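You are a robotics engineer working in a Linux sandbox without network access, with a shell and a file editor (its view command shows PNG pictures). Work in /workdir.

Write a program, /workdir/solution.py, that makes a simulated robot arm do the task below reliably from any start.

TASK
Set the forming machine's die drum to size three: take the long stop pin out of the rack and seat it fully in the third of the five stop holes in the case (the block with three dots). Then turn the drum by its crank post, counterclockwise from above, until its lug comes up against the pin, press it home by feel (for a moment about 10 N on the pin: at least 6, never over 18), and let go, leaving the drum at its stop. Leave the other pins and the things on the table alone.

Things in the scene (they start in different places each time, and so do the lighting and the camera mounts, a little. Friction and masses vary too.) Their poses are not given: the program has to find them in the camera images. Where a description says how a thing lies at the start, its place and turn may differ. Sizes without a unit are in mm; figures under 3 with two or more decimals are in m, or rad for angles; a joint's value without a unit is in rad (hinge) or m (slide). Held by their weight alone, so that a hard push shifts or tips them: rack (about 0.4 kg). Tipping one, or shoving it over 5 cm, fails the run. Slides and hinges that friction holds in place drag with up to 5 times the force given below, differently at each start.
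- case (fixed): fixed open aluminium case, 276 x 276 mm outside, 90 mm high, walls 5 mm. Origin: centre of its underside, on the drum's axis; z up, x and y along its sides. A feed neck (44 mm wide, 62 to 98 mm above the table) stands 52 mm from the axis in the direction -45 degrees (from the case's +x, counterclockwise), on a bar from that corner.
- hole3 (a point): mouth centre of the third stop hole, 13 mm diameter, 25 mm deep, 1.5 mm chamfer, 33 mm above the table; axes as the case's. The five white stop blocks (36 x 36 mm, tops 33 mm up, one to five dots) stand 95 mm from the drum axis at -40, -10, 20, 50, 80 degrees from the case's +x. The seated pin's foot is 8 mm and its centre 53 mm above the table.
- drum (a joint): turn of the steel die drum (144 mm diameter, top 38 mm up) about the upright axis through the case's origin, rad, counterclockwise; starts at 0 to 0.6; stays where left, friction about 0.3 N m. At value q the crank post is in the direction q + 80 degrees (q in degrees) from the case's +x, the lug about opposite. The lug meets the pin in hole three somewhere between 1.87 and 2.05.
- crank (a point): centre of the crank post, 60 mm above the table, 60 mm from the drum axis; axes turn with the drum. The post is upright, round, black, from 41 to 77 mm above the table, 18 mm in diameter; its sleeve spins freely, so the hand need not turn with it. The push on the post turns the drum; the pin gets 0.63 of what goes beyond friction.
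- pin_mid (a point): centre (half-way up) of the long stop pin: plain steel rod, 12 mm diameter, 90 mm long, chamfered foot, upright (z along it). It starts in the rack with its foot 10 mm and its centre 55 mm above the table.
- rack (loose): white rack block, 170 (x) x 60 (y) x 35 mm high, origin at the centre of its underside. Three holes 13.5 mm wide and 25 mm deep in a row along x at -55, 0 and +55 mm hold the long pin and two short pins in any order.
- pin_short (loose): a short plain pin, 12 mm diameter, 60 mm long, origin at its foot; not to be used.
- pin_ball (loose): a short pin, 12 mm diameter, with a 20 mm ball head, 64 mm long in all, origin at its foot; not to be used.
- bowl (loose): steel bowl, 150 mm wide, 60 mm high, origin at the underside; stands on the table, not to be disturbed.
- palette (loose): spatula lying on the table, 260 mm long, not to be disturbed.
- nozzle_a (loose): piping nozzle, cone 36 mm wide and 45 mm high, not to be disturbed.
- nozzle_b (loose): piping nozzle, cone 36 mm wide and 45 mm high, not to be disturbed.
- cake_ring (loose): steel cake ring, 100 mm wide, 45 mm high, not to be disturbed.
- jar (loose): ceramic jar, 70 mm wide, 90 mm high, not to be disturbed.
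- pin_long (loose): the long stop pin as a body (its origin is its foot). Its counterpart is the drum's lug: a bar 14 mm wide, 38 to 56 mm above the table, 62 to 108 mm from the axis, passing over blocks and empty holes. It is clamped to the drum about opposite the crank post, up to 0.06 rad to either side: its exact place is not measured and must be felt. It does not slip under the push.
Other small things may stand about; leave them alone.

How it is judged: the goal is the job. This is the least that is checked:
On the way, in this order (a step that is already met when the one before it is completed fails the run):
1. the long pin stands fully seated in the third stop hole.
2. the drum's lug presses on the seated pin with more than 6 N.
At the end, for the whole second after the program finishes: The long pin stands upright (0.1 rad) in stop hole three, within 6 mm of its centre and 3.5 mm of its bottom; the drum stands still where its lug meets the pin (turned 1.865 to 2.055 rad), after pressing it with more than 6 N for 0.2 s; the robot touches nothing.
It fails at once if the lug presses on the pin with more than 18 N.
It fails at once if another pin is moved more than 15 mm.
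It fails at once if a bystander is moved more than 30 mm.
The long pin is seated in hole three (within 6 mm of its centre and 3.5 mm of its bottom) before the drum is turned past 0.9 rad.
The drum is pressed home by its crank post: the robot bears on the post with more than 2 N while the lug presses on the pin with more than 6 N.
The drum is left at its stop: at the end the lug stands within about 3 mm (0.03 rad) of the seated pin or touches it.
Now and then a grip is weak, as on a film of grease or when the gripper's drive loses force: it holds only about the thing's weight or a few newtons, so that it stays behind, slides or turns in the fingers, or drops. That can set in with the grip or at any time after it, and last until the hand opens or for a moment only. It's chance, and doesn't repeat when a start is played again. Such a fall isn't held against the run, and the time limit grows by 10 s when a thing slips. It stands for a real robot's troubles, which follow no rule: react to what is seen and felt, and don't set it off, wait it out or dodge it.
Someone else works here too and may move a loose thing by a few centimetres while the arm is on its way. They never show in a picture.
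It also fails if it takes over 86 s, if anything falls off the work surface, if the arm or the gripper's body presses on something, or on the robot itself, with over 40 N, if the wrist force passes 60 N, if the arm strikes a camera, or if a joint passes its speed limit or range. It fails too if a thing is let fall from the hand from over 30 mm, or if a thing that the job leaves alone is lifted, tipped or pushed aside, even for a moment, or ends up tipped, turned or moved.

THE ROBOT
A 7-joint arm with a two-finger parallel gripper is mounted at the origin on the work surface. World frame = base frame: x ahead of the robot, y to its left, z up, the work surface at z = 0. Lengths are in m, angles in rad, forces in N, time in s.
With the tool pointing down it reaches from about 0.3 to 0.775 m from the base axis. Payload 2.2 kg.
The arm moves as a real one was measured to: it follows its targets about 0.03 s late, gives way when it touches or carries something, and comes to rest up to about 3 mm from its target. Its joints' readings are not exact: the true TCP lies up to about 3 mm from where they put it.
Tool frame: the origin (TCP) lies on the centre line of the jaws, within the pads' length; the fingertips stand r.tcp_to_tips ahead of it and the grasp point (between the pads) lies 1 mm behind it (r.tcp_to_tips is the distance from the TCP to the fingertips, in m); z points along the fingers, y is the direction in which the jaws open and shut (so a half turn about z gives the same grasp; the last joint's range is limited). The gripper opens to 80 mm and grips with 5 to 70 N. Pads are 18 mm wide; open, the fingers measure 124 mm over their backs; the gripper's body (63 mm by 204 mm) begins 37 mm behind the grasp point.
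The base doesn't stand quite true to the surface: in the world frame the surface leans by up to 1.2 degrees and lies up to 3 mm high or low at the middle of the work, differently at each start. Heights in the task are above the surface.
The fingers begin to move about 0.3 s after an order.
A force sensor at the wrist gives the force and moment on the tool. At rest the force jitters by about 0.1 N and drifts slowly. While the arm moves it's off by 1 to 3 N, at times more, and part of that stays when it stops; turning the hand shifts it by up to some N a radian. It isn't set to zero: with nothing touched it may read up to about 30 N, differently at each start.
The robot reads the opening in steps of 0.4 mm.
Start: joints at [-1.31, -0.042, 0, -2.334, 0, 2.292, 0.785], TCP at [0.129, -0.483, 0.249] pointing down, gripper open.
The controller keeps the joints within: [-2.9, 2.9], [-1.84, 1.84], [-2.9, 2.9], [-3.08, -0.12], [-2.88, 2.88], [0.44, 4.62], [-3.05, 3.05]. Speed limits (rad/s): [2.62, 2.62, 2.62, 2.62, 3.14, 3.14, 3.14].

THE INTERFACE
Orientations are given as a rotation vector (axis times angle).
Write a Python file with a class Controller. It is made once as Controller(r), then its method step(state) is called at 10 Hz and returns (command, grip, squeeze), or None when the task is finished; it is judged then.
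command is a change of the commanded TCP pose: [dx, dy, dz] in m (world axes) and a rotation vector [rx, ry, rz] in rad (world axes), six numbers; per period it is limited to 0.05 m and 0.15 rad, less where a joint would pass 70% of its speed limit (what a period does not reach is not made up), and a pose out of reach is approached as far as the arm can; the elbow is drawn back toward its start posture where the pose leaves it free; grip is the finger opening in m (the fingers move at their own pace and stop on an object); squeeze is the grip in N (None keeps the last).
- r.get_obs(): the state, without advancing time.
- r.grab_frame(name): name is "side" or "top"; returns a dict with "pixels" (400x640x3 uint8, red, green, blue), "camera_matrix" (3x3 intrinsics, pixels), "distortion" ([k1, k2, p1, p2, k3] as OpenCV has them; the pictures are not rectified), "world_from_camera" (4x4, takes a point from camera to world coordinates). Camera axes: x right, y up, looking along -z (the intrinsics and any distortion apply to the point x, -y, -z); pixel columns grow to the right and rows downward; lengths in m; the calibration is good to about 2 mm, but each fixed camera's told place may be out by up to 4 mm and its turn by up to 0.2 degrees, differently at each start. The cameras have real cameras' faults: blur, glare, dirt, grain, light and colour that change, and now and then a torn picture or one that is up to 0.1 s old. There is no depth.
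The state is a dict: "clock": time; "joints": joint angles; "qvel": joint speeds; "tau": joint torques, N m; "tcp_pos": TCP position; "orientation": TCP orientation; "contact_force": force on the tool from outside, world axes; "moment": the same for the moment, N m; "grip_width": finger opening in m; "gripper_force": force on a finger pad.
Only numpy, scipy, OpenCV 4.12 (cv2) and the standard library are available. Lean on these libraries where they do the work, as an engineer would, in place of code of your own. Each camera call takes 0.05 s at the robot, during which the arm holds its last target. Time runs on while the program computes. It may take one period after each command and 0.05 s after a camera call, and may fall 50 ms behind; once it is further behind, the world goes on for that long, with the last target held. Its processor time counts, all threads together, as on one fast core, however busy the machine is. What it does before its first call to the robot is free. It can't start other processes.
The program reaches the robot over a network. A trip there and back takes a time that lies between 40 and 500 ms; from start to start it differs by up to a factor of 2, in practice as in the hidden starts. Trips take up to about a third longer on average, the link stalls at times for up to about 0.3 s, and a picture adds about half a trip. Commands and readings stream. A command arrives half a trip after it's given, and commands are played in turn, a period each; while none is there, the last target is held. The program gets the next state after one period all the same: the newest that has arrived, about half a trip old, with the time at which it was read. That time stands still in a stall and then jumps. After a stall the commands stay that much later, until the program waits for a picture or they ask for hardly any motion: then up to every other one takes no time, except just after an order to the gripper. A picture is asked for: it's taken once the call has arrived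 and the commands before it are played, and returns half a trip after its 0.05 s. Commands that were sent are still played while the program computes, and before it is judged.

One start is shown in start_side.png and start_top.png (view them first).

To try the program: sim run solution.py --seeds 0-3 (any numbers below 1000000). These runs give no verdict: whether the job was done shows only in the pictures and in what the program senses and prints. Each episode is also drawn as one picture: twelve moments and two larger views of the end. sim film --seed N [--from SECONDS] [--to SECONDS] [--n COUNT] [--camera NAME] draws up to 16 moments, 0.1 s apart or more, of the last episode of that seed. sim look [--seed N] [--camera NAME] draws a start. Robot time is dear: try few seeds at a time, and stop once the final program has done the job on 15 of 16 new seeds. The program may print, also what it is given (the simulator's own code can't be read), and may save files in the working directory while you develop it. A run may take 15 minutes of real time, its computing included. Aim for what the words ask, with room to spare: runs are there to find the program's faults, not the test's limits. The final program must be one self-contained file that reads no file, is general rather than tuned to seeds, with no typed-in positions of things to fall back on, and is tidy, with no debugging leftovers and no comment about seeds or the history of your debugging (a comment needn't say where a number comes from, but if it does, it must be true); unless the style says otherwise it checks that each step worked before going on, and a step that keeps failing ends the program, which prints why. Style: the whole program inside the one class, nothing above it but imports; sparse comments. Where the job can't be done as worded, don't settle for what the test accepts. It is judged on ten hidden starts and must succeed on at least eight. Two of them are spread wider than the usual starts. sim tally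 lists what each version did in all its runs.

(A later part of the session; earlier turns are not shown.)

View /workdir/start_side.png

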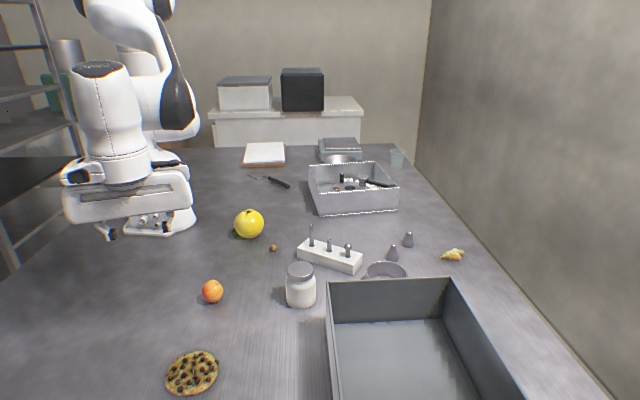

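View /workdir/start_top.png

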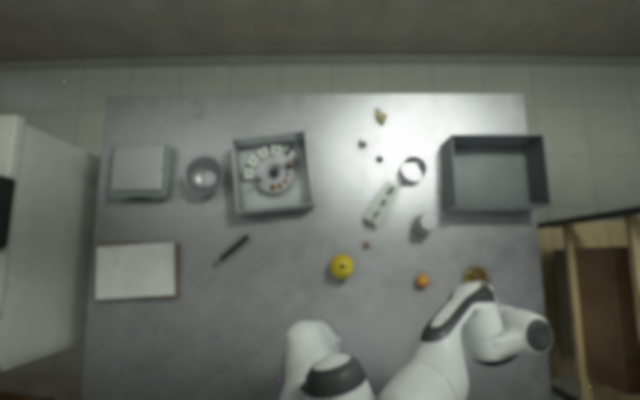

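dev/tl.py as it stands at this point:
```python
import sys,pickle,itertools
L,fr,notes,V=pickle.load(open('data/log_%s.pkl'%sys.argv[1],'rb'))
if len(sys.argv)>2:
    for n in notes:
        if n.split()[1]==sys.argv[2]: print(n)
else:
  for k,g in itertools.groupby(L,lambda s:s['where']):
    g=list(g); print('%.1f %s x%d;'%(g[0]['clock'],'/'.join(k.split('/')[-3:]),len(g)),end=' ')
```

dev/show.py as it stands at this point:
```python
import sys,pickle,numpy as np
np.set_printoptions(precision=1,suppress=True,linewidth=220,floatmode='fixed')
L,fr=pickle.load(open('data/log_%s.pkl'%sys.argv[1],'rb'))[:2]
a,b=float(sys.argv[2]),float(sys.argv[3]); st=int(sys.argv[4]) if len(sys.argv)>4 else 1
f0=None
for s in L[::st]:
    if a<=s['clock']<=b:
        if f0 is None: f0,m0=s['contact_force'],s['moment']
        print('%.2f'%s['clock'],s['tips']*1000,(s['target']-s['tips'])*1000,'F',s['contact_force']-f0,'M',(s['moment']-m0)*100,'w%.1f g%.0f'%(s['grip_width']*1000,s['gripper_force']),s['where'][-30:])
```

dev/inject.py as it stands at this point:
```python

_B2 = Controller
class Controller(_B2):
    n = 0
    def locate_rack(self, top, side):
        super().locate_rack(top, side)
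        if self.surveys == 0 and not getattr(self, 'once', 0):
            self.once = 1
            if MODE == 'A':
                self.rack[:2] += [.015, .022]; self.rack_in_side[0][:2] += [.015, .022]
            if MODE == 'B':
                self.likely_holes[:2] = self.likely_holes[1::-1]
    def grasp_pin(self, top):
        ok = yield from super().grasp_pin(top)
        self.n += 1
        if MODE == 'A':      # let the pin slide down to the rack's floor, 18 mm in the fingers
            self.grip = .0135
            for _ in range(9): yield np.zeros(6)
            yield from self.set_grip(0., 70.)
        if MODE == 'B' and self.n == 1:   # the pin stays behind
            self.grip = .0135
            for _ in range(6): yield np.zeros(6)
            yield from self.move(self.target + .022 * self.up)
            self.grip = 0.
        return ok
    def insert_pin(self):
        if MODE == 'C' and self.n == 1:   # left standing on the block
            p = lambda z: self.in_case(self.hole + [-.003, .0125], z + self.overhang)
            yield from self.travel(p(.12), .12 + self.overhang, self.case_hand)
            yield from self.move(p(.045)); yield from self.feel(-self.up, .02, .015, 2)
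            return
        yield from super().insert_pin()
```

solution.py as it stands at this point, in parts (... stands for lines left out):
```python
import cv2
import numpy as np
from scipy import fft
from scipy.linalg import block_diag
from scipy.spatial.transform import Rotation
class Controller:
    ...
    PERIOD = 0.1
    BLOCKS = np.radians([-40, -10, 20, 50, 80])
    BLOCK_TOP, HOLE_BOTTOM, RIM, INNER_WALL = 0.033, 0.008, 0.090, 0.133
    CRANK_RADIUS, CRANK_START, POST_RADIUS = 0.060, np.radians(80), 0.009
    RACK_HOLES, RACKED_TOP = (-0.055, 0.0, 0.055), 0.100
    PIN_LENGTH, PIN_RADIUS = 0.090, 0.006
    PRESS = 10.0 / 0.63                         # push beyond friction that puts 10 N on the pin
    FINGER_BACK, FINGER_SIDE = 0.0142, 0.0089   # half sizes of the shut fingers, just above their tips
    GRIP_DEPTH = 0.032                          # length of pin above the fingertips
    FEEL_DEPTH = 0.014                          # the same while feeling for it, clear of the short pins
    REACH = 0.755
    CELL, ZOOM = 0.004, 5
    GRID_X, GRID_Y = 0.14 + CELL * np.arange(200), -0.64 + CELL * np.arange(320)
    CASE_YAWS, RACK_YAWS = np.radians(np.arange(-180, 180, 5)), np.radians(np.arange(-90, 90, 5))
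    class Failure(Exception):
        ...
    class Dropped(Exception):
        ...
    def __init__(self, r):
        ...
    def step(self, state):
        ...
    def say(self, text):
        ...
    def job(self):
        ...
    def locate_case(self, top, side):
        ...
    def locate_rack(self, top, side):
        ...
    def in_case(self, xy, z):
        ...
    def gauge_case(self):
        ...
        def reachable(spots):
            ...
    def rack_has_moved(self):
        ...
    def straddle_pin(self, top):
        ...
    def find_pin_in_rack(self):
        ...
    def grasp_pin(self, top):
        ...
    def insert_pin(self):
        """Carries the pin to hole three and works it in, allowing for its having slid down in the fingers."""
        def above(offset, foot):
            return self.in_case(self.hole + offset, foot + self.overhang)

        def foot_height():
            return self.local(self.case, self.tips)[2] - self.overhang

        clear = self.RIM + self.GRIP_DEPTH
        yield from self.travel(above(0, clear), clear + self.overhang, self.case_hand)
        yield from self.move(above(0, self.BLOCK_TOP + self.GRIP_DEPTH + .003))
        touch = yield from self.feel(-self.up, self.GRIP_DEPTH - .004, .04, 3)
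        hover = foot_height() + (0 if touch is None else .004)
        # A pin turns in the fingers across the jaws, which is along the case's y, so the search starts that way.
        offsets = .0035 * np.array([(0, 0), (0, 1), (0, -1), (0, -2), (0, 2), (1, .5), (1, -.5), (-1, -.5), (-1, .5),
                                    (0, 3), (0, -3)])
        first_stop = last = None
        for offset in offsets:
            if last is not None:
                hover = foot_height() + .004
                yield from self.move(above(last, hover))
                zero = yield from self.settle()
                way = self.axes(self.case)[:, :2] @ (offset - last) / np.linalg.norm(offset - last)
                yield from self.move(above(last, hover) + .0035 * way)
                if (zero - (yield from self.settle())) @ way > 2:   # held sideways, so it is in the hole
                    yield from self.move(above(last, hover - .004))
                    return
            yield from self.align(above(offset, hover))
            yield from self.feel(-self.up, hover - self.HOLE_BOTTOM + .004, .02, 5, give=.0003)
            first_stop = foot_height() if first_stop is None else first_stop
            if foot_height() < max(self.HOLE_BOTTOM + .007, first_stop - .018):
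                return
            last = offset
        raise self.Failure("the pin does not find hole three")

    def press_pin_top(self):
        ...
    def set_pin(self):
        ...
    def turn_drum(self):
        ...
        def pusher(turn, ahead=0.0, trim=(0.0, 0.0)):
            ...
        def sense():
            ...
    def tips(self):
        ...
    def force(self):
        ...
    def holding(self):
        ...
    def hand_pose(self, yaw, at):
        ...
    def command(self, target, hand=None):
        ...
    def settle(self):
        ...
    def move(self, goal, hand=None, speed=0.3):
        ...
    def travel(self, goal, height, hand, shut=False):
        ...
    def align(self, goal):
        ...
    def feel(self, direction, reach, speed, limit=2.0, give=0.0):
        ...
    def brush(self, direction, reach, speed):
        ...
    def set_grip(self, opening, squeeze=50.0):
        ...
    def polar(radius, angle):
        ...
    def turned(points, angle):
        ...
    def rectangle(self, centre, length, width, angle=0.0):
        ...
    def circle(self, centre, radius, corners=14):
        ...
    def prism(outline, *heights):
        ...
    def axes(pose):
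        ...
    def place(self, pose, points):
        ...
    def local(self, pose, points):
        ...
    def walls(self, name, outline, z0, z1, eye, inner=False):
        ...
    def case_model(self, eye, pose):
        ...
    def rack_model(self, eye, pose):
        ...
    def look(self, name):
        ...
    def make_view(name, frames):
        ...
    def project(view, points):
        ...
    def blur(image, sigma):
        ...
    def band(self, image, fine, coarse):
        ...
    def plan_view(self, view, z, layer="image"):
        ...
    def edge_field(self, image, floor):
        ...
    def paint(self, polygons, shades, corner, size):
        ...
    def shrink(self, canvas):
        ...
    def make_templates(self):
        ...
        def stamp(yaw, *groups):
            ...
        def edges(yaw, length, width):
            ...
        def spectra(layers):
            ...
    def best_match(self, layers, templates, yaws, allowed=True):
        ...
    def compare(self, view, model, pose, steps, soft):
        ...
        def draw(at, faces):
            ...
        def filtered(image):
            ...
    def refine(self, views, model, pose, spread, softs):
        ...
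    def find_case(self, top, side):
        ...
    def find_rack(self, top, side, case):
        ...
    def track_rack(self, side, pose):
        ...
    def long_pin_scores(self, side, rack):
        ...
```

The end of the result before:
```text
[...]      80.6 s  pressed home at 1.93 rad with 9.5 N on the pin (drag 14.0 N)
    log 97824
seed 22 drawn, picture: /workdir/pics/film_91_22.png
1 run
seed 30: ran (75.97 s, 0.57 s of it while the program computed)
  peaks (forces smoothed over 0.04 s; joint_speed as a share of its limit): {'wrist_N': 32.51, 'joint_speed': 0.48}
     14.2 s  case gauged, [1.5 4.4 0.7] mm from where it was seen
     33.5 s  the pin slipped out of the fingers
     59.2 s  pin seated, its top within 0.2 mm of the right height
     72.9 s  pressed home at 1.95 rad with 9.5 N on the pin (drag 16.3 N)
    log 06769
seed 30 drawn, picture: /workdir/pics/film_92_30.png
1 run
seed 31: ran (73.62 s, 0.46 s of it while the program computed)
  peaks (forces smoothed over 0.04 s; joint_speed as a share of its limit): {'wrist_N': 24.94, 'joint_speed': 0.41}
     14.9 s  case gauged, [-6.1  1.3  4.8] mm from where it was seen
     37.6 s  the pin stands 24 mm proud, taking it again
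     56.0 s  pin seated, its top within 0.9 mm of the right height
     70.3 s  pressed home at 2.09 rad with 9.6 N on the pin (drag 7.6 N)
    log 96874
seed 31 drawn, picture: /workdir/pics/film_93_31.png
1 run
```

```bash
cd /workdir; python3 dev/tl.py 97824 | tr ';' '\n' | awk '$1>17 && $1<64' | tr '\n' ';' | sed 's/set_pin\///g'; echo; python3 dev/show.py 97824 43 63 3 | cut -c1-130
```

```text
 17.8 find_pin_in_rack/move x3; 18.1 find_pin_in_rack/travel/move x61; 25.4 find_pin_in_rack/move x3; 25.7 find_pin_in_rack/straddle_pin/move x3; 26.0 find_pin_in_rack/straddle_pin/brush x25; 28.5 find_pin_in_rack/straddle_pin/set_grip x8; 29.3 find_pin_in_rack/straddle_pin/brush x22; 31.5 grasp_pin/grasp_pin/move x3; 31.8 grasp_pin/feel/settle x3; 32.1 grasp_pin/grasp_pin/feel x5; 32.6 grasp_pin/feel/settle x4; 33.0 grasp_pin/grasp_pin/align x1; 33.1 grasp_pin/align/settle x4; 33.5 grasp_pin/grasp_pin/set_grip x7; 34.2 grasp_pin/grasp_pin/feel x6; 34.8 grasp_pin/feel/settle x4; 35.2 grasp_pin x9; 36.1 grasp_pin/set_grip x7; 36.8 insert_pin/travel/move x22; 39.0 insert_pin/insert_pin/move x7; 39.7 insert_pin/feel/settle x3; 40.0 insert_pin/insert_pin/feel x7; 40.7 insert_pin/feel/settle x4; 41.1 insert_pin/insert_pin/align x1; 41.2 insert_pin/align/settle x3; 41.5 insert_pin/insert_pin/feel x10; 42.5 insert_pin/feel/settle x3; 42.8 insert_pin/insert_pin/move x3; 43.1 insert_pin/insert_pin/settle x4; 43.5 insert_pin/insert_pin/move x1; 43.6 insert_pin/insert_pin/settle x4; 44.0 insert_pin/insert_pin/align x1; 44.1 insert_pin/align/settle x4; 44.5 insert_pin/insert_pin/align x1; 44.6 insert_pin/align/settle x3; 44.9 insert_pin/insert_pin/feel x5; 45.4 insert_pin/feel/settle x3; 45.7 insert_pin/insert_pin/move x3; 46.0 insert_pin/insert_pin/settle x4; 46.4 insert_pin/insert_pin/move x1; 46.5 insert_pin/insert_pin/settle x3; 46.8 insert_pin/align/move x1; 46.9 insert_pin/align/settle x4; 47.3 insert_pin/insert_pin/align x1; 47.4 insert_pin/align/settle x3; 47.7 insert_pin/insert_pin/feel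 x5; 48.2 insert_pin/feel/settle x3; 48.5 insert_pin/insert_pin/move x3; 48.8 insert_pin/insert_pin/settle x4; 49.2 insert_pin/insert_pin/move x1; 49.3 insert_pin/insert_pin/settle x3; 49.6 insert_pin/insert_pin/align x1; 49.7 insert_pin/align/settle x3; 50.0 insert_pin/insert_pin/align x1; 50.1 insert_pin/align/settle x3; 50.4 insert_pin/insert_pin/align x1; 50.5 insert_pin/align/settle x3; 50.8 insert_pin/insert_pin/feel x4; 51.2 insert_pin/feel/settle x3; 51.5 insert_pin/insert_pin/move x3; 51.8 insert_pin/insert_pin/settle x4; 52.2 insert_pin/insert_pin/move x1; 52.3 insert_pin/insert_pin/settle x4; 52.7 insert_pin/align/move x3; 53.0 insert_pin/align/settle x4; 53.4 insert_pin/insert_pin/align x1; 53.5 insert_pin/align/settle x4; 53.9 insert_pin/insert_pin/align x1; 54.0 insert_pin/align/settle x3; 54.3 insert_pin/insert_pin/feel x6; 54.9 insert_pin/feel/settle x3; 55.2 insert_pin/insert_pin/move x3; 55.5 insert_pin/insert_pin/settle x4; 55.9 insert_pin/insert_pin/move x1; 56.0 insert_pin/insert_pin/settle x3; 56.3 insert_pin/insert_pin/align x1; 56.4 insert_pin/align/settle x3; 56.7 insert_pin/insert_pin/align x1; 56.8 insert_pin/align/settle x3; 57.1 insert_pin/insert_pin/align x1; 57.2 insert_pin/align/settle x3; 57.5 insert_pin/insert_pin/feel x5; 58.0 insert_pin/feel/settle x3; 58.3 insert_pin/insert_pin/move x3; 58.6 insert_pin/insert_pin/settle x4; 59.0 insert_pin/insert_pin/move x1; 59.1 insert_pin/insert_pin/settle x4; 59.5 insert_pin/insert_pin/align x1; 59.6 insert_pin/align/settle x3; 59.9 insert_pin/insert_pin/align x1; 60.0 insert_pin/align/settle x3; 60.3 insert_pin/insert_pin/align x1; 60.4 insert_pin/align/settle x3; 60.7 insert_pin/insert_pin/feel x5; 61.2 insert_pin/feel/settle x3; 61.5 insert_pin/insert_pin/move x3; 61.8 insert_pin/insert_pin/settle x4; 62.2 insert_pin/insert_pin/move x1; 62.3 insert_pin/insert_pin/settle x3; 62.6 insert_pin/insert_pin/move x3; 62.9 set_pin x1; 63.0 set_grip x6; 63.6 press_pin_top/move x6;
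43.04 [676.1 143.5  79.2] [-0.2  0.2  3.9] F [0.0 0.0 0.0] M [0.0 0.0 0.0] w10.3 g70 pin/insert_pin/insert_pin/move
43.33 [676.3 143.2  82.0] [-0.4  0.6  1.2] F [ 0.7  0.3 -7.9] M [ 13.8 -25.5   1.5] w10.3 g70 n/insert_pin/insert_pin/settle
43.63 [676.2 143.2  82.5] [-0.7  4.1  0.6] F [ 0.9  0.1 -8.1] M [ 17.1 -32.4   1.4] w10.3 g70 n/insert_pin/insert_pin/settle
43.93 [675.7 145.3  82.5] [-0.2  1.9  0.6] F [ 1.7 -1.1 -8.6] M [-18.9 -42.4   0.1] w10.3 g70 n/insert_pin/insert_pin/settle
44.23 [675.6 145.6  82.5] [-0.4  3.6  1.2] F [ 1.5 -1.6 -8.0] M [-34.3 -44.6   2.5] w10.3 g70 rt_pin/insert_pin/align/settle
44.53 [675.6 146.2  82.6] [-0.4  4.0  1.6] F [ 1.2 -2.4 -8.5] M [-52.0 -44.3   0.7] w10.3 g70 in/insert_pin/insert_pin/align
44.83 [675.5 146.9  82.7] [-0.3  3.3  1.5] F [ 1.3 -3.1 -8.4] M [-76.1 -44.4   1.8] w10.3 g70 rt_pin/insert_pin/align/settle
45.13 [675.5 146.7  82.6] [-0.3  3.4 -4.4] F [ 1.5 -2.5 -7.9] M [-69.5 -46.9  -0.5] w10.3 g70 pin/insert_pin/insert_pin/feel
45.43 [675.6 146.6  79.3] [-0.4  3.5 -5.1] F [ 0.8 -3.2 -2.8] M [-78.3 -26.5   0.5] w10.3 g70 ert_pin/insert_pin/feel/settle
45.73 [675.6 146.6  79.2] [-0.4  2.8 -2.7] F [ 0.3 -3.2  1.0] M [-81.1 -11.5   0.9] w10.3 g70 pin/insert_pin/insert_pin/move
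46.03 [675.9 146.1  79.5] [-0.4  1.1  3.7] F [ 0.3 -2.3 -6.7] M [-47.9 -21.7   0.9] w10.3 g70 n/insert_pin/insert_pin/settle
46.33 [676.0 145.5  82.6] [-0.5  1.7  0.6] F [ 1.2 -0.8 -8.0] M [-27.5 -33.1  -1.4] w10.3 g70 n/insert_pin/insert_pin/settle
46.63 [676.0 144.8  82.4] [-0.1 -1.0  0.8] F [ 1.5  0.2 -8.3] M [  0.2 -44.8  -0.0] w10.3 g70 n/insert_pin/insert_pin/settle
46.93 [676.2 143.1  82.3] [ 0.1 -2.8  0.9] F [ 0.8  0.3 -7.9] M [ 17.8 -29.7   1.0] w10.3 g70 rt_pin/insert_pin/align/settle
47.23 [676.4 141.3  82.3] [-0.1 -1.1  0.9] F [ 0.5  2.4 -7.9] M [ 76.4 -21.3   0.4] w10.3 g70 rt_pin/insert_pin/align/settle
47.53 [676.4 141.4  82.3] [-0.2 -2.2  1.8] F [ 0.7  2.8 -8.8] M [ 76.4 -24.7   1.7] w10.3 g70 rt_pin/insert_pin/align/settle
47.84 [676.3 140.8  83.0] [-0.1 -1.7 -2.9] F [ 1.0  3.0 -8.3] M [ 91.5 -25.7   1.1] w10.3 g70 pin/insert_pin/insert_pin/feel
48.13 [675.9 140.8  80.2] [ 0.3 -1.6 -6.1] F [ 1.1  3.4 -7.2] M [103.2 -45.4  -0.6] w10.3 g70 pin/insert_pin/insert_pin/feel
48.44 [676.2 140.8  79.2] [ 0.0 -1.7 -5.0] F [0.1 3.3 0.6] M [95.3 -3.6  0.1] w10.3 g70 ert_pin/insert_pin/feel/settle
48.73 [676.3 140.9  79.2] [ 0.1 -0.6  3.9] F [-0.3  3.1 -0.9] M [91.6  0.2  0.7] w10.3 g70 pin/insert_pin/insert_pin/move
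49.03 [676.3 141.3  81.7] [ 0.0 -1.0  1.4] F [ 0.9  2.7 -8.7] M [ 75.3 -19.9  -0.8] w10.3 g70 n/insert_pin/insert_pin/settle
49.34 [676.3 141.3  82.3] [ 0.5 -4.5  0.8] F [ 0.7  2.5 -8.2] M [ 74.6 -22.1   0.2] w10.3 g70 n/insert_pin/insert_pin/settle
49.63 [676.7 139.3  82.4] [ 0.1 -5.1  1.6] F [ 0.1  4.2 -7.5] M [121.6  -3.1  -0.3] w10.3 g70 in/insert_pin/insert_pin/align
49.93 [676.6 138.0  82.5] [ 0.2 -3.7  1.5] F [ 0.5  6.0 -9.0] M [174.7 -18.4  -1.4] w10.3 g70 rt_pin/insert_pin/align/settle
50.24 [676.6 138.0  82.5] [ 0.3 -5.0  2.1] F [  0.7   6.6 -10.0] M [171.7 -22.0   1.3] w10.3 g70 rt_pin/insert_pin/align/settle
50.54 [676.6 137.7  82.6] [ 0.4 -5.6  2.7] F [  0.8   7.2 -10.5] M [187.6 -24.1   0.2] w10.3 g70 rt_pin/insert_pin/align/settle
50.84 [676.6 137.3  82.7] [ 0.4 -5.3  0.6] F [  1.0   7.8 -11.2] M [203.1 -29.4  -0.5] w10.3 g70 pin/insert_pin/insert_pin/feel
51.13 [676.5 137.3  82.5] [ 0.5 -5.3 -5.2] F [ 1.2  7.5 -7.4] M [199.3 -31.7  -0.5] w10.3 g70 pin/insert_pin/insert_pin/feel
51.43 [676.6 137.4  81.3] [ 0.4 -5.4 -4.1] F [-0.3  7.6 -1.0] M [199.5   0.1   0.3] w10.3 g70 ert_pin/insert_pin/feel/settle
51.73 [676.6 137.6  81.2] [ 0.2 -0.8  4.0] F [-0.1  6.8 -2.7] M [183.6  -1.5   0.0] w10.3 g70 pin/insert_pin/insert_pin/move
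52.03 [676.5 139.1  83.7] [ 0.2 -2.2  1.5] F [ 0.6  3.1 -8.4] M [ 94.1 -24.2   0.1] w10.3 g70 n/insert_pin/insert_pin/settle
52.33 [676.4 139.0  84.5] [-0.1  1.2  0.7] F [ 0.8  3.1 -7.9] M [ 92.3 -26.9   0.8] w10.3 g70 n/insert_pin/insert_pin/settle
52.63 [676.1 140.7  84.5] [ 0.2 -0.4  0.7] F [ 1.6  1.1 -8.0] M [ 40.4 -37.9  -0.8] w10.3 g70 n/insert_pin/insert_pin/settle
52.93 [676.0 141.1  84.5] [-1.0  9.7  0.7] F [ 1.5  0.6 -8.2] M [ 24.2 -43.6   1.0] w10.3 g70 sert_pin/insert_pin/align/move
53.23 [675.1 147.3  84.9] [-0.0  3.4  0.3] F [ 2.2 -3.8 -8.3] M [-96.3 -62.9   1.2] w10.3 g70 rt_pin/insert_pin/align/settle
53.53 [675.2 146.8  84.8] [-0.2  7.8  0.6] F [ 2.2 -3.3 -8.2] M [-82.8 -61.2   1.4] w10.3 g70 rt_pin/insert_pin/align/settle
53.83 [675.0 149.7  85.0] [-0.1  4.9  0.4] F [ 1.9 -5.4 -8.0] M [-131.6  -55.4    1.0] w10.3 g70 rt_pin/insert_pin/align/settle
54.13 [675.1 149.6  85.0] [-0.1  6.2  0.6] F [ 1.8 -5.5 -8.7] M [-131.4  -54.4    1.9] w10.3 g70 rt_pin/insert_pin/align/settle
54.43 [675.0 150.2  85.0] [-0.1  5.7 -3.4] F [ 2.1 -6.0 -8.5] M [-149.1  -57.4    2.2] w10.3 g70 pin/insert_pin/insert_pin/feel
54.73 [675.1 149.9  81.6] [-0.2  5.9 -6.1] F [ 2.0 -6.3 -5.5] M [-162.0  -57.5   -0.1] w10.3 g70 pin/insert_pin/insert_pin/feel
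55.03 [675.3 149.6  79.1] [-0.4  6.2 -5.5] F [ 0.4 -7.0  1.4] M [-173.5  -14.4    0.5] w10.3 g70 ert_pin/insert_pin/feel/settle
55.33 [675.4 149.6  79.0] [-0.4  2.4  1.6] F [-0.3 -7.0  2.4] M [-177.8   -1.5    0.8] w10.3 g70 pin/insert_pin/insert_pin/move
55.63 [675.8 147.7  80.0] [-0.7  3.0  3.1] F [ 0.9 -3.1 -8.8] M [-70.9 -26.5   1.3] w10.3 g70 n/insert_pin/insert_pin/settle
55.93 [675.7 147.5  82.2] [1.6 0.6 0.8] F [ 0.9 -2.7 -7.7] M [-62.0 -29.9   0.5] w10.3 g70 pin/insert_pin/insert_pin/move
56.23 [676.5 145.6  82.5] [0.9 2.4 0.5] F [ 0.7 -1.0 -8.3] M [-10.8 -13.6  -0.4] w10.3 g70 n/insert_pin/insert_pin/settle
56.53 [676.9 146.1  82.7] [3.2 2.1 0.8] F [-0.8 -1.4 -7.9] M [-28.2  21.4  -1.2] w10.3 g70 rt_pin/insert_pin/align/settle
56.83 [677.7 146.2  82.7] [3.9 1.8 1.1] F [-2.2 -1.5 -7.9] M [-33.0  58.8  -2.2] w10.3 g70 rt_pin/insert_pin/align/settle
57.13 [678.2 145.9  82.8] [4.2 2.0 1.3] F [-3.4 -1.1 -7.8] M [-24.4  91.3  -0.1] w10.3 g70 in/insert_pin/insert_pin/align
57.44 [678.6 146.0  82.8] [3.9 1.9 1.3] F [-4.2 -1.0 -8.0] M [-28.9 114.1  -1.9] w10.3 g70 rt_pin/insert_pin/align/settle
57.73 [678.5 146.0  82.6] [ 3.9  1.9 -4.5] F [-4.2 -1.4 -6.2] M [-30.0 111.5  -1.4] w10.3 g70 pin/insert_pin/insert_pin/feel
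58.03 [678.7 146.0  79.4] [ 3.7  1.9 -5.2] F [-5.7 -1.8 -0.5] M [-40.4 158.2  -4.0] w10.3 g70 ert_pin/insert_pin/feel/settle
58.33 [678.8 146.0  79.2] [ 2.8  1.4 -2.8] F [-6.5 -1.6  3.7] M [-43.5 178.4  -4.3] w10.3 g71 pin/insert_pin/insert_pin/move
58.63 [678.5 145.7  79.5] [0.6 0.2 3.7] F [-3.7 -1.0 -5.3] M [-21.5 109.0  -0.7] w10.3 g70 n/insert_pin/insert_pin/settle
58.94 [677.7 144.9  81.9] [1.5 1.0 1.3] F [-1.9 -0.1 -7.9] M [ 5.5 53.8 -1.5] w10.3 g70 n/insert_pin/insert_pin/settle
59.23 [677.8 144.3  81.9] [ 1.8 -1.9  1.4] F [-3.0  1.1 -7.5] M [30.9 61.8 -1.5] w10.3 g70 n/insert_pin/insert_pin/settle
59.54 [677.9 143.1  81.8] [ 3.4 -1.4  2.8] F [-2.1  1.5 -7.8] M [48.7 54.8 -0.2] w10.3 g70 in/insert_pin/insert_pin/align
59.83 [678.3 142.5  82.2] [ 3.0 -0.8  2.4] F [-2.8  1.9 -8.8] M [67.4 83.9 -0.9] w10.3 g70 rt_pin/insert_pin/align/settle
60.13 [678.5 142.6  82.6] [ 4.1 -1.0  3.0] F [-3.8  2.1 -9.2] M [62.7 97.0 -1.6] w10.3 g70 rt_pin/insert_pin/align/settle
60.43 [678.8 142.6  83.7] [ 4.5 -1.1  1.5] F [-3.9  2.0 -8.5] M [ 62.6 108.0  -3.2] w10.3 g70 rt_pin/insert_pin/align/settle
60.73 [679.0 142.4  83.7] [ 4.3 -0.9 -0.5] F [-4.2  2.1 -8.4] M [ 65.2 119.2  -1.8] w10.3 g70 pin/insert_pin/insert_pin/feel
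61.03 [678.9 142.4  82.4] [ 4.4 -0.9 -5.3] F [-4.5  1.9 -6.5] M [ 66.7 113.5  -2.2] w10.3 g70 pin/insert_pin/insert_pin/feel
61.34 [679.1 142.5  79.3] [ 4.2 -1.0 -4.2] F [-6.6  2.1  1.3] M [ 57.9 171.3  -1.6] w10.3 g70 ert_pin/insert_pin/feel/settle
61.63 [679.2 142.5  79.3] [ 1.3 -0.3  2.0] F [-6.9  2.1  1.7] M [ 58.4 177.6  -1.6] w10.3 g70 pin/insert_pin/insert_pin/move
61.93 [678.1 142.9  80.1] [ 1.5 -0.5  3.2] F [-2.2  1.6 -8.9] M [52.8 57.5 -0.9] w10.3 g70 n/insert_pin/insert_pin/settle
62.23 [677.9 142.9  82.0] [-1.8 -0.9  1.3] F [-2.2  1.6 -7.8] M [48.1 54.6 -1.1] w10.3 g70 pin/insert_pin/insert_pin/move
62.53 [676.2 142.5  82.2] [-0.1 -0.5  1.1] F [ 0.6  1.6 -8.4] M [ 53.8 -33.6   0.1] w10.3 g70 n/insert_pin/insert_pin/settle
62.83 [676.0 142.5  82.4] [ 3.5 -0.1 -3.1] F [ 1.1  1.7 -8.2] M [ 57.2 -36.2   0.3] w10.3 g70 pin/insert_pin/insert_pin/move
```

```bash
cd /workdir; python3 - <<'E'
s=open('solution.py').read()
i=s.index("        first_stop = last = None"); j=s.index("        raise self.Failure(\"the pin does not find")
s=s[:i]+'''        block = None
        for offset in offsets:
            yield from self.align(above(offset, hover))
            yield from self.feel(-self.up, hover - self.HOLE_BOTTOM + .004, .02, 5, give=.0003)
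            stop = foot_height()
            if stop < (self.BLOCK_TOP if block is None else block) - .009:
                return
            hover = stop + .004
            yield from self.move(above(offset, hover))
            if block is None:
                # A pin that has slid far stops at this height in the hole too, but there it is held sideways.
                block = stop
                held = yield from self.feel(-self.axes(self.case)[:, 0], .006, .02)
                yield from self.move(above(offset, hover))
                if held is not None:
                    yield from self.move(above(offset, stop))
                    return
'''+s[j:]
open('solution.py','w').write(s)
t=open('dev/inject.py').read()
t=t.replace("            for _ in range(9): yield np.zeros(6)\n","            for _ in range(9): yield np.zeros(6)\n            yield from self.move(self.target + .006 * self.up)\n").replace("self.rack[:2] += [.015, .022]; self.rack_in_side[0][:2] += [.015, .022]","pass")
t=t.replace("        ok = yield from super().grasp_pin(top)\n","        if MODE == 'D': top = top + .005 * self.hand.apply([1, 0, 0])\n        ok = yield from super().grasp_pin(top)\n")
open('dev/inject.py','w').write(t)
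E
for m in A D; do (cat solution.py dev/logger.py; echo "MODE='$m'"; cat dev/inject.py) > dev/inj_$m.py; python3 -m py_compile dev/inj_$m.py || exit; done
sim run dev/inj_A.py --seeds 32 | grep -v -e printed; sim run dev/inj_D.py --seeds 33 | grep -v -e printed
```

```bash
cd /workdir; sed -n '/# Geometry/,$p' solution.py; awk 'length>125' solution.py; wc -l solution.py
```

```text
seed 32: ran (61.1 s, 0.78 s of it while the program computed)
  peaks (forces smoothed over 0.04 s; joint_speed as a share of its limit): {'wrist_N': 36.52, 'joint_speed': 0.41}
     13.9 s  case gauged, [0.  3.  1.7] mm from where it was seen
     44.0 s  pin seated, its top within 0.8 mm of the right height
     58.0 s  pressed home at 2.00 rad with 9.5 N on the pin (drag 18.6 N)
    log 97715
seed 32 drawn, picture: /workdir/pics/film_94_32.png
1 run
seed 33: ran (64.68 s, 0.62 s of it while the program computed)
  peaks (forces smoothed over 0.04 s; joint_speed as a share of its limit): {'wrist_N': 39.39, 'joint_speed': 0.4}
     13.7 s  case gauged, [-0.1  4.  -0.9] mm from where it was seen
     47.8 s  pin seated, its top within 0.7 mm of the right height
     61.6 s  pressed home at 2.04 rad with 9.5 N on the pin (drag 16.6 N)
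    log 29869
seed 33 drawn, picture: /workdir/pics/film_95_33.png
1 run
```

```text
    # Geometry

    @staticmethod
    def polar(radius, angle):
        return radius * np.array([np.cos(angle), np.sin(angle)])

    @staticmethod
    def turned(points, angle):
        c, s = np.cos(angle), np.sin(angle)
        return np.asarray(points) @ [[c, s], [-s, c]]

    def rectangle(self, centre, length, width, angle=0.0):
        return self.turned(np.array([[-1, -1], [1, -1], [1, 1], [-1, 1]]) * [length / 2, width / 2], angle) + centre

    def circle(self, centre, radius, corners=14):
        return self.polar(radius, np.arange(corners) * 2 * np.pi / corners).T + centre

    @staticmethod
    def prism(outline, *heights):
        return np.column_stack([np.tile(outline, (len(heights), 1)), np.repeat(heights, len(outline))])

    @staticmethod
    def axes(pose):
        return (Rotation.from_rotvec([pose[4], pose[5], 0]) * Rotation.from_rotvec([0, 0, pose[3]])).as_matrix()

    def place(self, pose, points):
        return np.asarray(points) @ self.axes(pose).T + pose[:3]

    def local(self, pose, points):
        return (np.asarray(points) - pose[:3]) @ self.axes(pose)

    # Models: named convex faces, listed far to near. Faces named "skip" are left out of the fit.

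    def walls(self, name, outline, z0, z1, eye, inner=False):
        return [(f"{name}{k}", self.prism(np.array([a, b]), z0, z1))
                for k, (a, b) in enumerate(zip(outline, np.roll(outline, -1, 0)))
                if (np.dot([b[1] - a[1], a[0] - b[0]], eye[:2] - a) > 0) != inner]

    def case_model(self, eye, pose):
        outer, inner = self.rectangle(0, .276, .276), self.rectangle(0, .266, .266)
        faces = [("floor", self.prism(inner, .004))] + self.walls("in", inner, .004, .09, eye, True)
        for k in range(4, -1, -1):
            centre = self.polar(.095, self.BLOCKS[k])
            block = self.rectangle(centre, .036, .036, self.BLOCKS[k])
            faces += [("block side", self.prism(block, .004, .033)), (f"block{k}", self.prism(block, .033)),
                      ("hole", self.prism(self.circle(centre, .008), .033))]
        drum, crank = self.circle(0, .072, 28), pose[6] + np.radians(80)
        faces += [("drum side", self.prism(drum, .01, .038)), ("drum", self.prism(drum, .038)),
                  ("hub", self.prism(self.circle(0, .018), .04)),
                  ("lug", self.prism(self.rectangle(self.polar(-.085, crank), .046, .014, crank), .038, .056)),
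                  ("post", self.prism(self.circle(self.polar(.06, crank), .009), .041, .077)),
                  ("bar", self.prism(self.rectangle(self.polar(.125, -np.pi / 4), .11, .018, -np.pi / 4), .07, .084)),
                  ("skip", self.prism(self.rectangle(self.polar(.125, -np.pi / 4), .11, .022, -np.pi / 4), .066, .088)),
                  ("skip", self.prism(self.circle(self.polar(.052, -np.pi / 4), .022), .062, .098))]
        faces += self.walls("out", outer, 0, .09, eye)
        return faces + [(f"rim{k}", self.prism(np.array([outer[k - 1], outer[k], inner[k], inner[k - 1]]), .09))
                        for k in range(4)]

    def rack_model(self, eye, pose):
        outline = self.rectangle(0, .17, .06)
        faces = self.walls("side", outline, 0, .035, eye) + [("top", self.prism(outline, .035))]
        for k, x in enumerate(self.RACK_HOLES):
            rod = self.circle([x, 0], .006)
            faces += [(f"tip{k}", self.prism(rod, .068, .1)), (f"head{k}", self.prism(self.circle([x, 0], .008), .06, .07)),
                      ("hole", self.prism(self.circle([x, 0], .0075), .035)), (f"pin{k}", self.prism(rod, .037, .058))]
        return faces

    # Pictures

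    def look(self, name):
        return self.make_view(name, [self.r.grab_frame(name) for _ in range(3)])

    @staticmethod
    def make_view(name, frames):
        a, b, c = (frame["pixels"] for frame in frames)
        median = np.float32(np.maximum(np.minimum(a, b), np.minimum(np.maximum(a, b), c))) + 25
        frame = frames[-1]
        pose = np.asarray(frame["world_from_camera"], float)
        rot = np.diag([1.0, -1.0, -1.0]) @ pose[:3, :3].T
        return dict(image=np.log(cv2.cvtColor(median, cv2.COLOR_RGB2GRAY)), yellow=np.log(median[..., 0] / median[..., 2]),
                    eye=pose[:3, 3], lens=1.7 if name == "top" else 0.5,
                    camera=(cv2.Rodrigues(rot)[0], -rot @ pose[:3, 3], np.asarray(frame["camera_matrix"], float),
                            np.asarray(frame["distortion"], float)))

    @staticmethod
    def project(view, points):
        points = np.asarray(points, float)
        return cv2.projectPoints(points.reshape(-1, 3), *view["camera"])[0].reshape(points.shape[:-1] + (2,))

    @staticmethod
    def blur(image, sigma):
        return cv2.GaussianBlur(image, (0, 0), sigma)

    def band(self, image, fine, coarse):
        return self.blur(image, fine) - self.blur(image, coarse)

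    def plan_view(self, view, z, layer="image"):
        rvec, tvec, matrix, distortion = view["camera"]
        rot = cv2.Rodrigues(rvec)[0]
        rays = np.column_stack([rot[:, 0] * self.CELL, rot[:, 1] * self.CELL,
                                rot @ [self.GRID_X[0], self.GRID_Y[0], z] + tvec])
        maps = cv2.initUndistortRectifyMap(matrix, distortion, np.linalg.inv(rays), np.eye(3),
                                           (len(self.GRID_X), len(self.GRID_Y)), cv2.CV_32FC1)
        return cv2.remap(view[layer], *maps, cv2.INTER_LINEAR, borderMode=cv2.BORDER_REPLICATE)

    def edge_field(self, image, floor):
        """Edge direction as a doubled angle, so that light on dark and dark on light match alike."""
        smooth = self.blur(image, 0.9)
        gx, gy = cv2.Sobel(smooth, -1, 1, 0) / 8, cv2.Sobel(smooth, -1, 0, 1) / 8
        return np.array([gx * gx - gy * gy, 2 * gx * gy]) / (gx * gx + gy * gy + floor ** 2)

    def paint(self, polygons, shades, corner, size):
        canvas = np.zeros((size[1] * self.ZOOM, size[0] * self.ZOOM), shades.dtype)
        for px, shade in zip(polygons, shades):
            hull = cv2.convexHull((((px - corner + 0.5) * self.ZOOM - 0.5) * 16).astype(np.int32))
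            cv2.fillConvexPoly(canvas, hull, float(shade), cv2.LINE_8, 4)
        return canvas

    def shrink(self, canvas):
        size = (canvas.shape[1] // self.ZOOM, canvas.shape[0] // self.ZOOM)
        return cv2.resize(canvas, size, interpolation=cv2.INTER_AREA).astype(np.float32)

    # Coarse search: templates correlated with plan views at every yaw

    def make_templates(self):
        half = 60

        def stamp(yaw, *groups):
            polygons = [self.turned(p, yaw) / self.CELL for group, _ in groups for p in group]
            shades = np.float32([shade for group, shade in groups for _ in group])
            return self.shrink(self.paint(polygons, shades, -half, (2 * half + 1,) * 2))

        def edges(yaw, length, width):
            field = self.edge_field(stamp(yaw, ([self.rectangle(0, length, width)], 1)), 0.2)
            return field / np.hypot(*field).sum()

        def spectra(layers):
            full = np.zeros((len(layers), len(self.GRID_Y), len(self.GRID_X)), np.float32)
            full[:, :2 * half + 1, :2 * half + 1] = layers
            return np.conj(fft.rfft2(np.roll(full, (-half, -half), (1, 2))))

        blocks = [self.rectangle(self.polar(.095, a), .036, .036, a) for a in self.BLOCKS[1:]]
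        holes = [self.circle(self.polar(.095, a), .008) for a in self.BLOCKS[1:]]
        hub, bar = self.circle(0, .018), self.rectangle(self.polar(.125, -np.pi / 4), .1, .016, -np.pi / 4)
        # The drum's brass dies lie on this arc at any starting turn, which tells the square case's sides apart.
        dies = [self.circle(self.polar(.051, a), .008) for a in np.radians(np.arange(165, 240, 5))]
        self.case_templates, self.rack_templates = [], []
        for yaw in self.CASE_YAWS:
            inside = self.band(stamp(yaw, (blocks, 1), (holes, -.3), ([hub], -1.3), ([bar], -.6)), 1.7, 4)
            brass = stamp(yaw, (dies, 1))
            self.case_templates.append(spectra([*edges(yaw, .274, .274), inside / np.abs(inside).sum(),
                                                1.5 * brass / brass.sum()]))
        for yaw in self.RACK_YAWS:
            pins = stamp(yaw, ([self.circle([x, 0], .006) for x in self.RACK_HOLES], 1))
            body = stamp(yaw, ([self.rectangle(0, .16, .05)], 1))
            self.rack_templates.append(spectra([*edges(yaw, .17, .06), 0.5 * (pins / pins.sum() - body / body.sum())]))

    def best_match(self, layers, templates, yaws, allowed=True):
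        spectrum = fft.rfft2(np.array(layers, np.float32))
        best = (-np.inf, None)
        for yaw, template in zip(yaws, templates):
            score = np.where(allowed, fft.irfft2((spectrum * template).sum(0)), -9)
            i, j = np.unravel_index(score.argmax(), score.shape)
            if score[i, j] > best[0]:
                best = (score[i, j], np.array([self.GRID_X[j], self.GRID_Y[i], 0, yaw, 0, 0]))
        return best

    # Fine fit: the model is drawn, shaded face by face and compared with the picture

    def compare(self, view, model, pose, steps, soft):
        eye = self.local(pose, view["eye"])

        def draw(at, faces):
            px = self.project(view, self.place(at, np.vstack([p for _, p in faces])))
            return np.split(px, np.cumsum([len(p) for _, p in faces])[:-1])

        faces = model(eye, pose)
        polygons = draw(pose, faces)
        corner = np.clip(np.vstack(polygons).min(0) - 8, 0, [620, 380]).astype(int)
        size = np.clip(np.vstack(polygons).max(0) + 9, corner + 20, [640, 400]).astype(int) - corner
        names, index = np.unique([name for name, _ in faces], return_inverse=True)
        labels = self.paint(polygons, (index + 1).astype(np.uint8), corner, size)
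        masks = [self.shrink((labels == k + 1).view(np.uint8) * 255) / 255 for k in range(len(names))]
        sigma, wide = np.hypot(soft, view["lens"]), np.hypot(soft, 3.0)
        used = cv2.dilate(sum(masks), np.ones((7, 7))) > 0
        if "skip" in names:
            used &= self.blur(masks[list(names).index("skip")], sigma) < 0.1

        def filtered(image):
            return self.band(image, sigma, np.hypot(wide, view["lens"]))[used]

        basis = np.array([filtered(m) for m in masks], float).T
        seen = self.band(view["image"][corner[1]:corner[1] + size[1], corner[0]:corner[0] + size[0]], soft, wide)[used]
        weight = np.ones(len(seen))
        for _ in range(3):
            weighted = basis.T * weight
            inverse = np.linalg.inv(weighted @ basis + 3e-3 * np.eye(len(names)))
            shades = inverse @ (weighted @ seen)
            misfit = seen - basis @ shades
            scale = 1.5 * np.median(np.abs(misfit)) + 1e-3
            weight = 1 / (1 + (misfit / (2 * scale)) ** 2)
        slopes = np.zeros((len(seen), len(pose)))
        for k in np.flatnonzero(steps):
            step = np.eye(len(pose))[k] * steps[k]
            a, b = (self.shrink(self.paint(draw(at, model(eye, at) if k > 5 else faces), np.float32(shades[index]),
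                                           corner, size)) for at in (pose + step, pose - step))
            slopes[:, k] = filtered(a - b) / (2 * steps[k])
        slopes -= basis @ (inverse @ (weighted @ slopes))
        gain = np.sqrt(weight) / (3 * scale * sigma)
        return misfit * gain, slopes * gain[:, None], 1 - np.abs(misfit).sum() / (np.abs(seen).sum() + 1e-9)

    def refine(self, views, model, pose, spread, softs):
        """Gauss-Newton fit of (x, y, z, yaw, lean x, lean y[, turn]) that lets each camera be a little out."""
        n = len(pose)
        steps = np.where(np.array(spread) > 0, [.0015, .0015, .0015, .015, .015, .015, .04][:n], 0)
        rays = [(pose[:3] - view["eye"]) / np.linalg.norm(pose[:3] - view["eye"]) for view in views]
        prior = block_diag(np.diag(np.maximum(spread, 1e-6) ** -2.0),
                           *[(np.eye(3) - 0.98 * np.outer(ray, ray)) / .002 ** 2 for ray in rays])
        start = np.r_[pose, np.zeros(3 * len(views))]
        x = start.copy()
        for soft in softs:
            normal, pull, qualities = prior, prior @ (start - x), []
            for k, view in enumerate(views):
                own = slice(n + 3 * k, n + 3 * k + 3)
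                misfit, slopes, quality = self.compare(view, model, x[:n] + np.r_[x[own], np.zeros(n - 3)], steps, soft)
                jacobian = np.zeros((len(misfit), len(x)))
                jacobian[:, :n], jacobian[:, own] = slopes, slopes[:, :3]
                normal, pull = normal + jacobian.T @ jacobian, pull + jacobian.T @ misfit
                qualities.append(quality)
            x += 1.3 * np.linalg.solve(normal, pull)
        return x[:n], x[n:].reshape(-1, 3), qualities

    def find_case(self, top, side):
        views = [top, side]
        rim = sum(self.edge_field(self.plan_view(view, self.RIM), 0.01) for view in views)
        inside = self.band(self.plan_view(top, .035), 0.7, 4)
        inside /= np.sqrt(self.blur(inside ** 2, 8)) + 0.005
        brass = np.tanh(self.band(self.plan_view(top, .038, "yellow"), 1.0, 6) / 0.05)
        score, pose = self.best_match([*rim, inside, brass], self.case_templates, self.CASE_YAWS)
        pose = self.refine(views, self.case_model, np.r_[pose, 0.3], [.02, .02, .004, .1, 0, 0, 0], [2.5, 1.8, 1.8, 1.2])[0]
        pose[6] = max((.05, .22, .39, .56), key=lambda turn: sum(
            self.compare(view, self.case_model, np.r_[pose[:6], turn], [], 1.2)[2] for view in views))
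        spread = [.02, .02, .004, .1, .008, .008, .1]
        return score, self.refine(views, self.case_model, pose, spread, [1.2, 1.2, 1, .8, .8])[0]

    def find_rack(self, top, side, case):
        plans = [self.plan_view(view, .035 + case[2]) for view in (top, side)]
        edges = sum(self.edge_field(plan, 0.02) for plan in plans)
        spots = sum(np.tanh(-self.band(plan, 1.2, 4) / 0.08) for plan in plans)
        grid = np.dstack(np.meshgrid(self.GRID_X - case[0], self.GRID_Y - case[1]))
        outside_case = np.abs(self.turned(grid, -case[3])).max(2) > .16
        score, pose = self.best_match([*edges, spots], self.rack_templates, self.RACK_YAWS, outside_case)
        pose[2] = case[2] + case[4] * (pose[1] - case[1]) - case[5] * (pose[0] - case[0])
        pose[4:6] = case[4:6]
        pose, shifts, _ = self.refine([top, side], self.rack_model, pose, [.02, .02, .003, .1, 0, 0], [1.8, 1.2, .8, .8, .8])
        return score, pose, shifts

    def track_rack(self, side, pose):
        pose, shifts, qualities = self.refine([side], self.rack_model, pose, [.02, .02, 0, .1, 0, 0], [1.5, .8, .8, .8])
        return pose + np.r_[shifts[0], 0, 0, 0], qualities[0]

    def long_pin_scores(self, side, rack):
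        """For each hole: detail on the axis where only the long pin reaches, against detail at a short pin's head."""
        scores = []
        heights = np.arange(.064, .104, .002)
        for x in self.RACK_HOLES:
            axis = self.place(rack, [[x, 0, z] for z in heights])
            across = np.cross([0, 0, 1], side["eye"] - axis[0])
            offsets = np.linspace(-.015, .015, 21)[:, None] * across / np.linalg.norm(across)
            patch = cv2.remap(side["image"], np.float32(self.project(side, axis[:, None] + offsets)), None, cv2.INTER_CUBIC)
            flanks = np.sort([patch[:, :4].mean(1), patch[:, -4:].mean(1)], axis=0)
            middle = patch[:, 6:15]
            stands_out = np.abs(middle - np.clip(middle, flanks[0][:, None], flanks[1][:, None])).max(1) + 0.02
            head, shaft, cap = stands_out[heights < .075], stands_out[(heights > .079) & (heights < .095)], stands_out[heights > .095]
            scores.append(np.log(np.median(shaft) * cap.max() / head.max()))
        return np.array(scores)
            head, shaft, cap = stands_out[heights < .075], stands_out[(heights > .079) & (heights < .095)], stands_out[heights > .095]
744 solution.py
```

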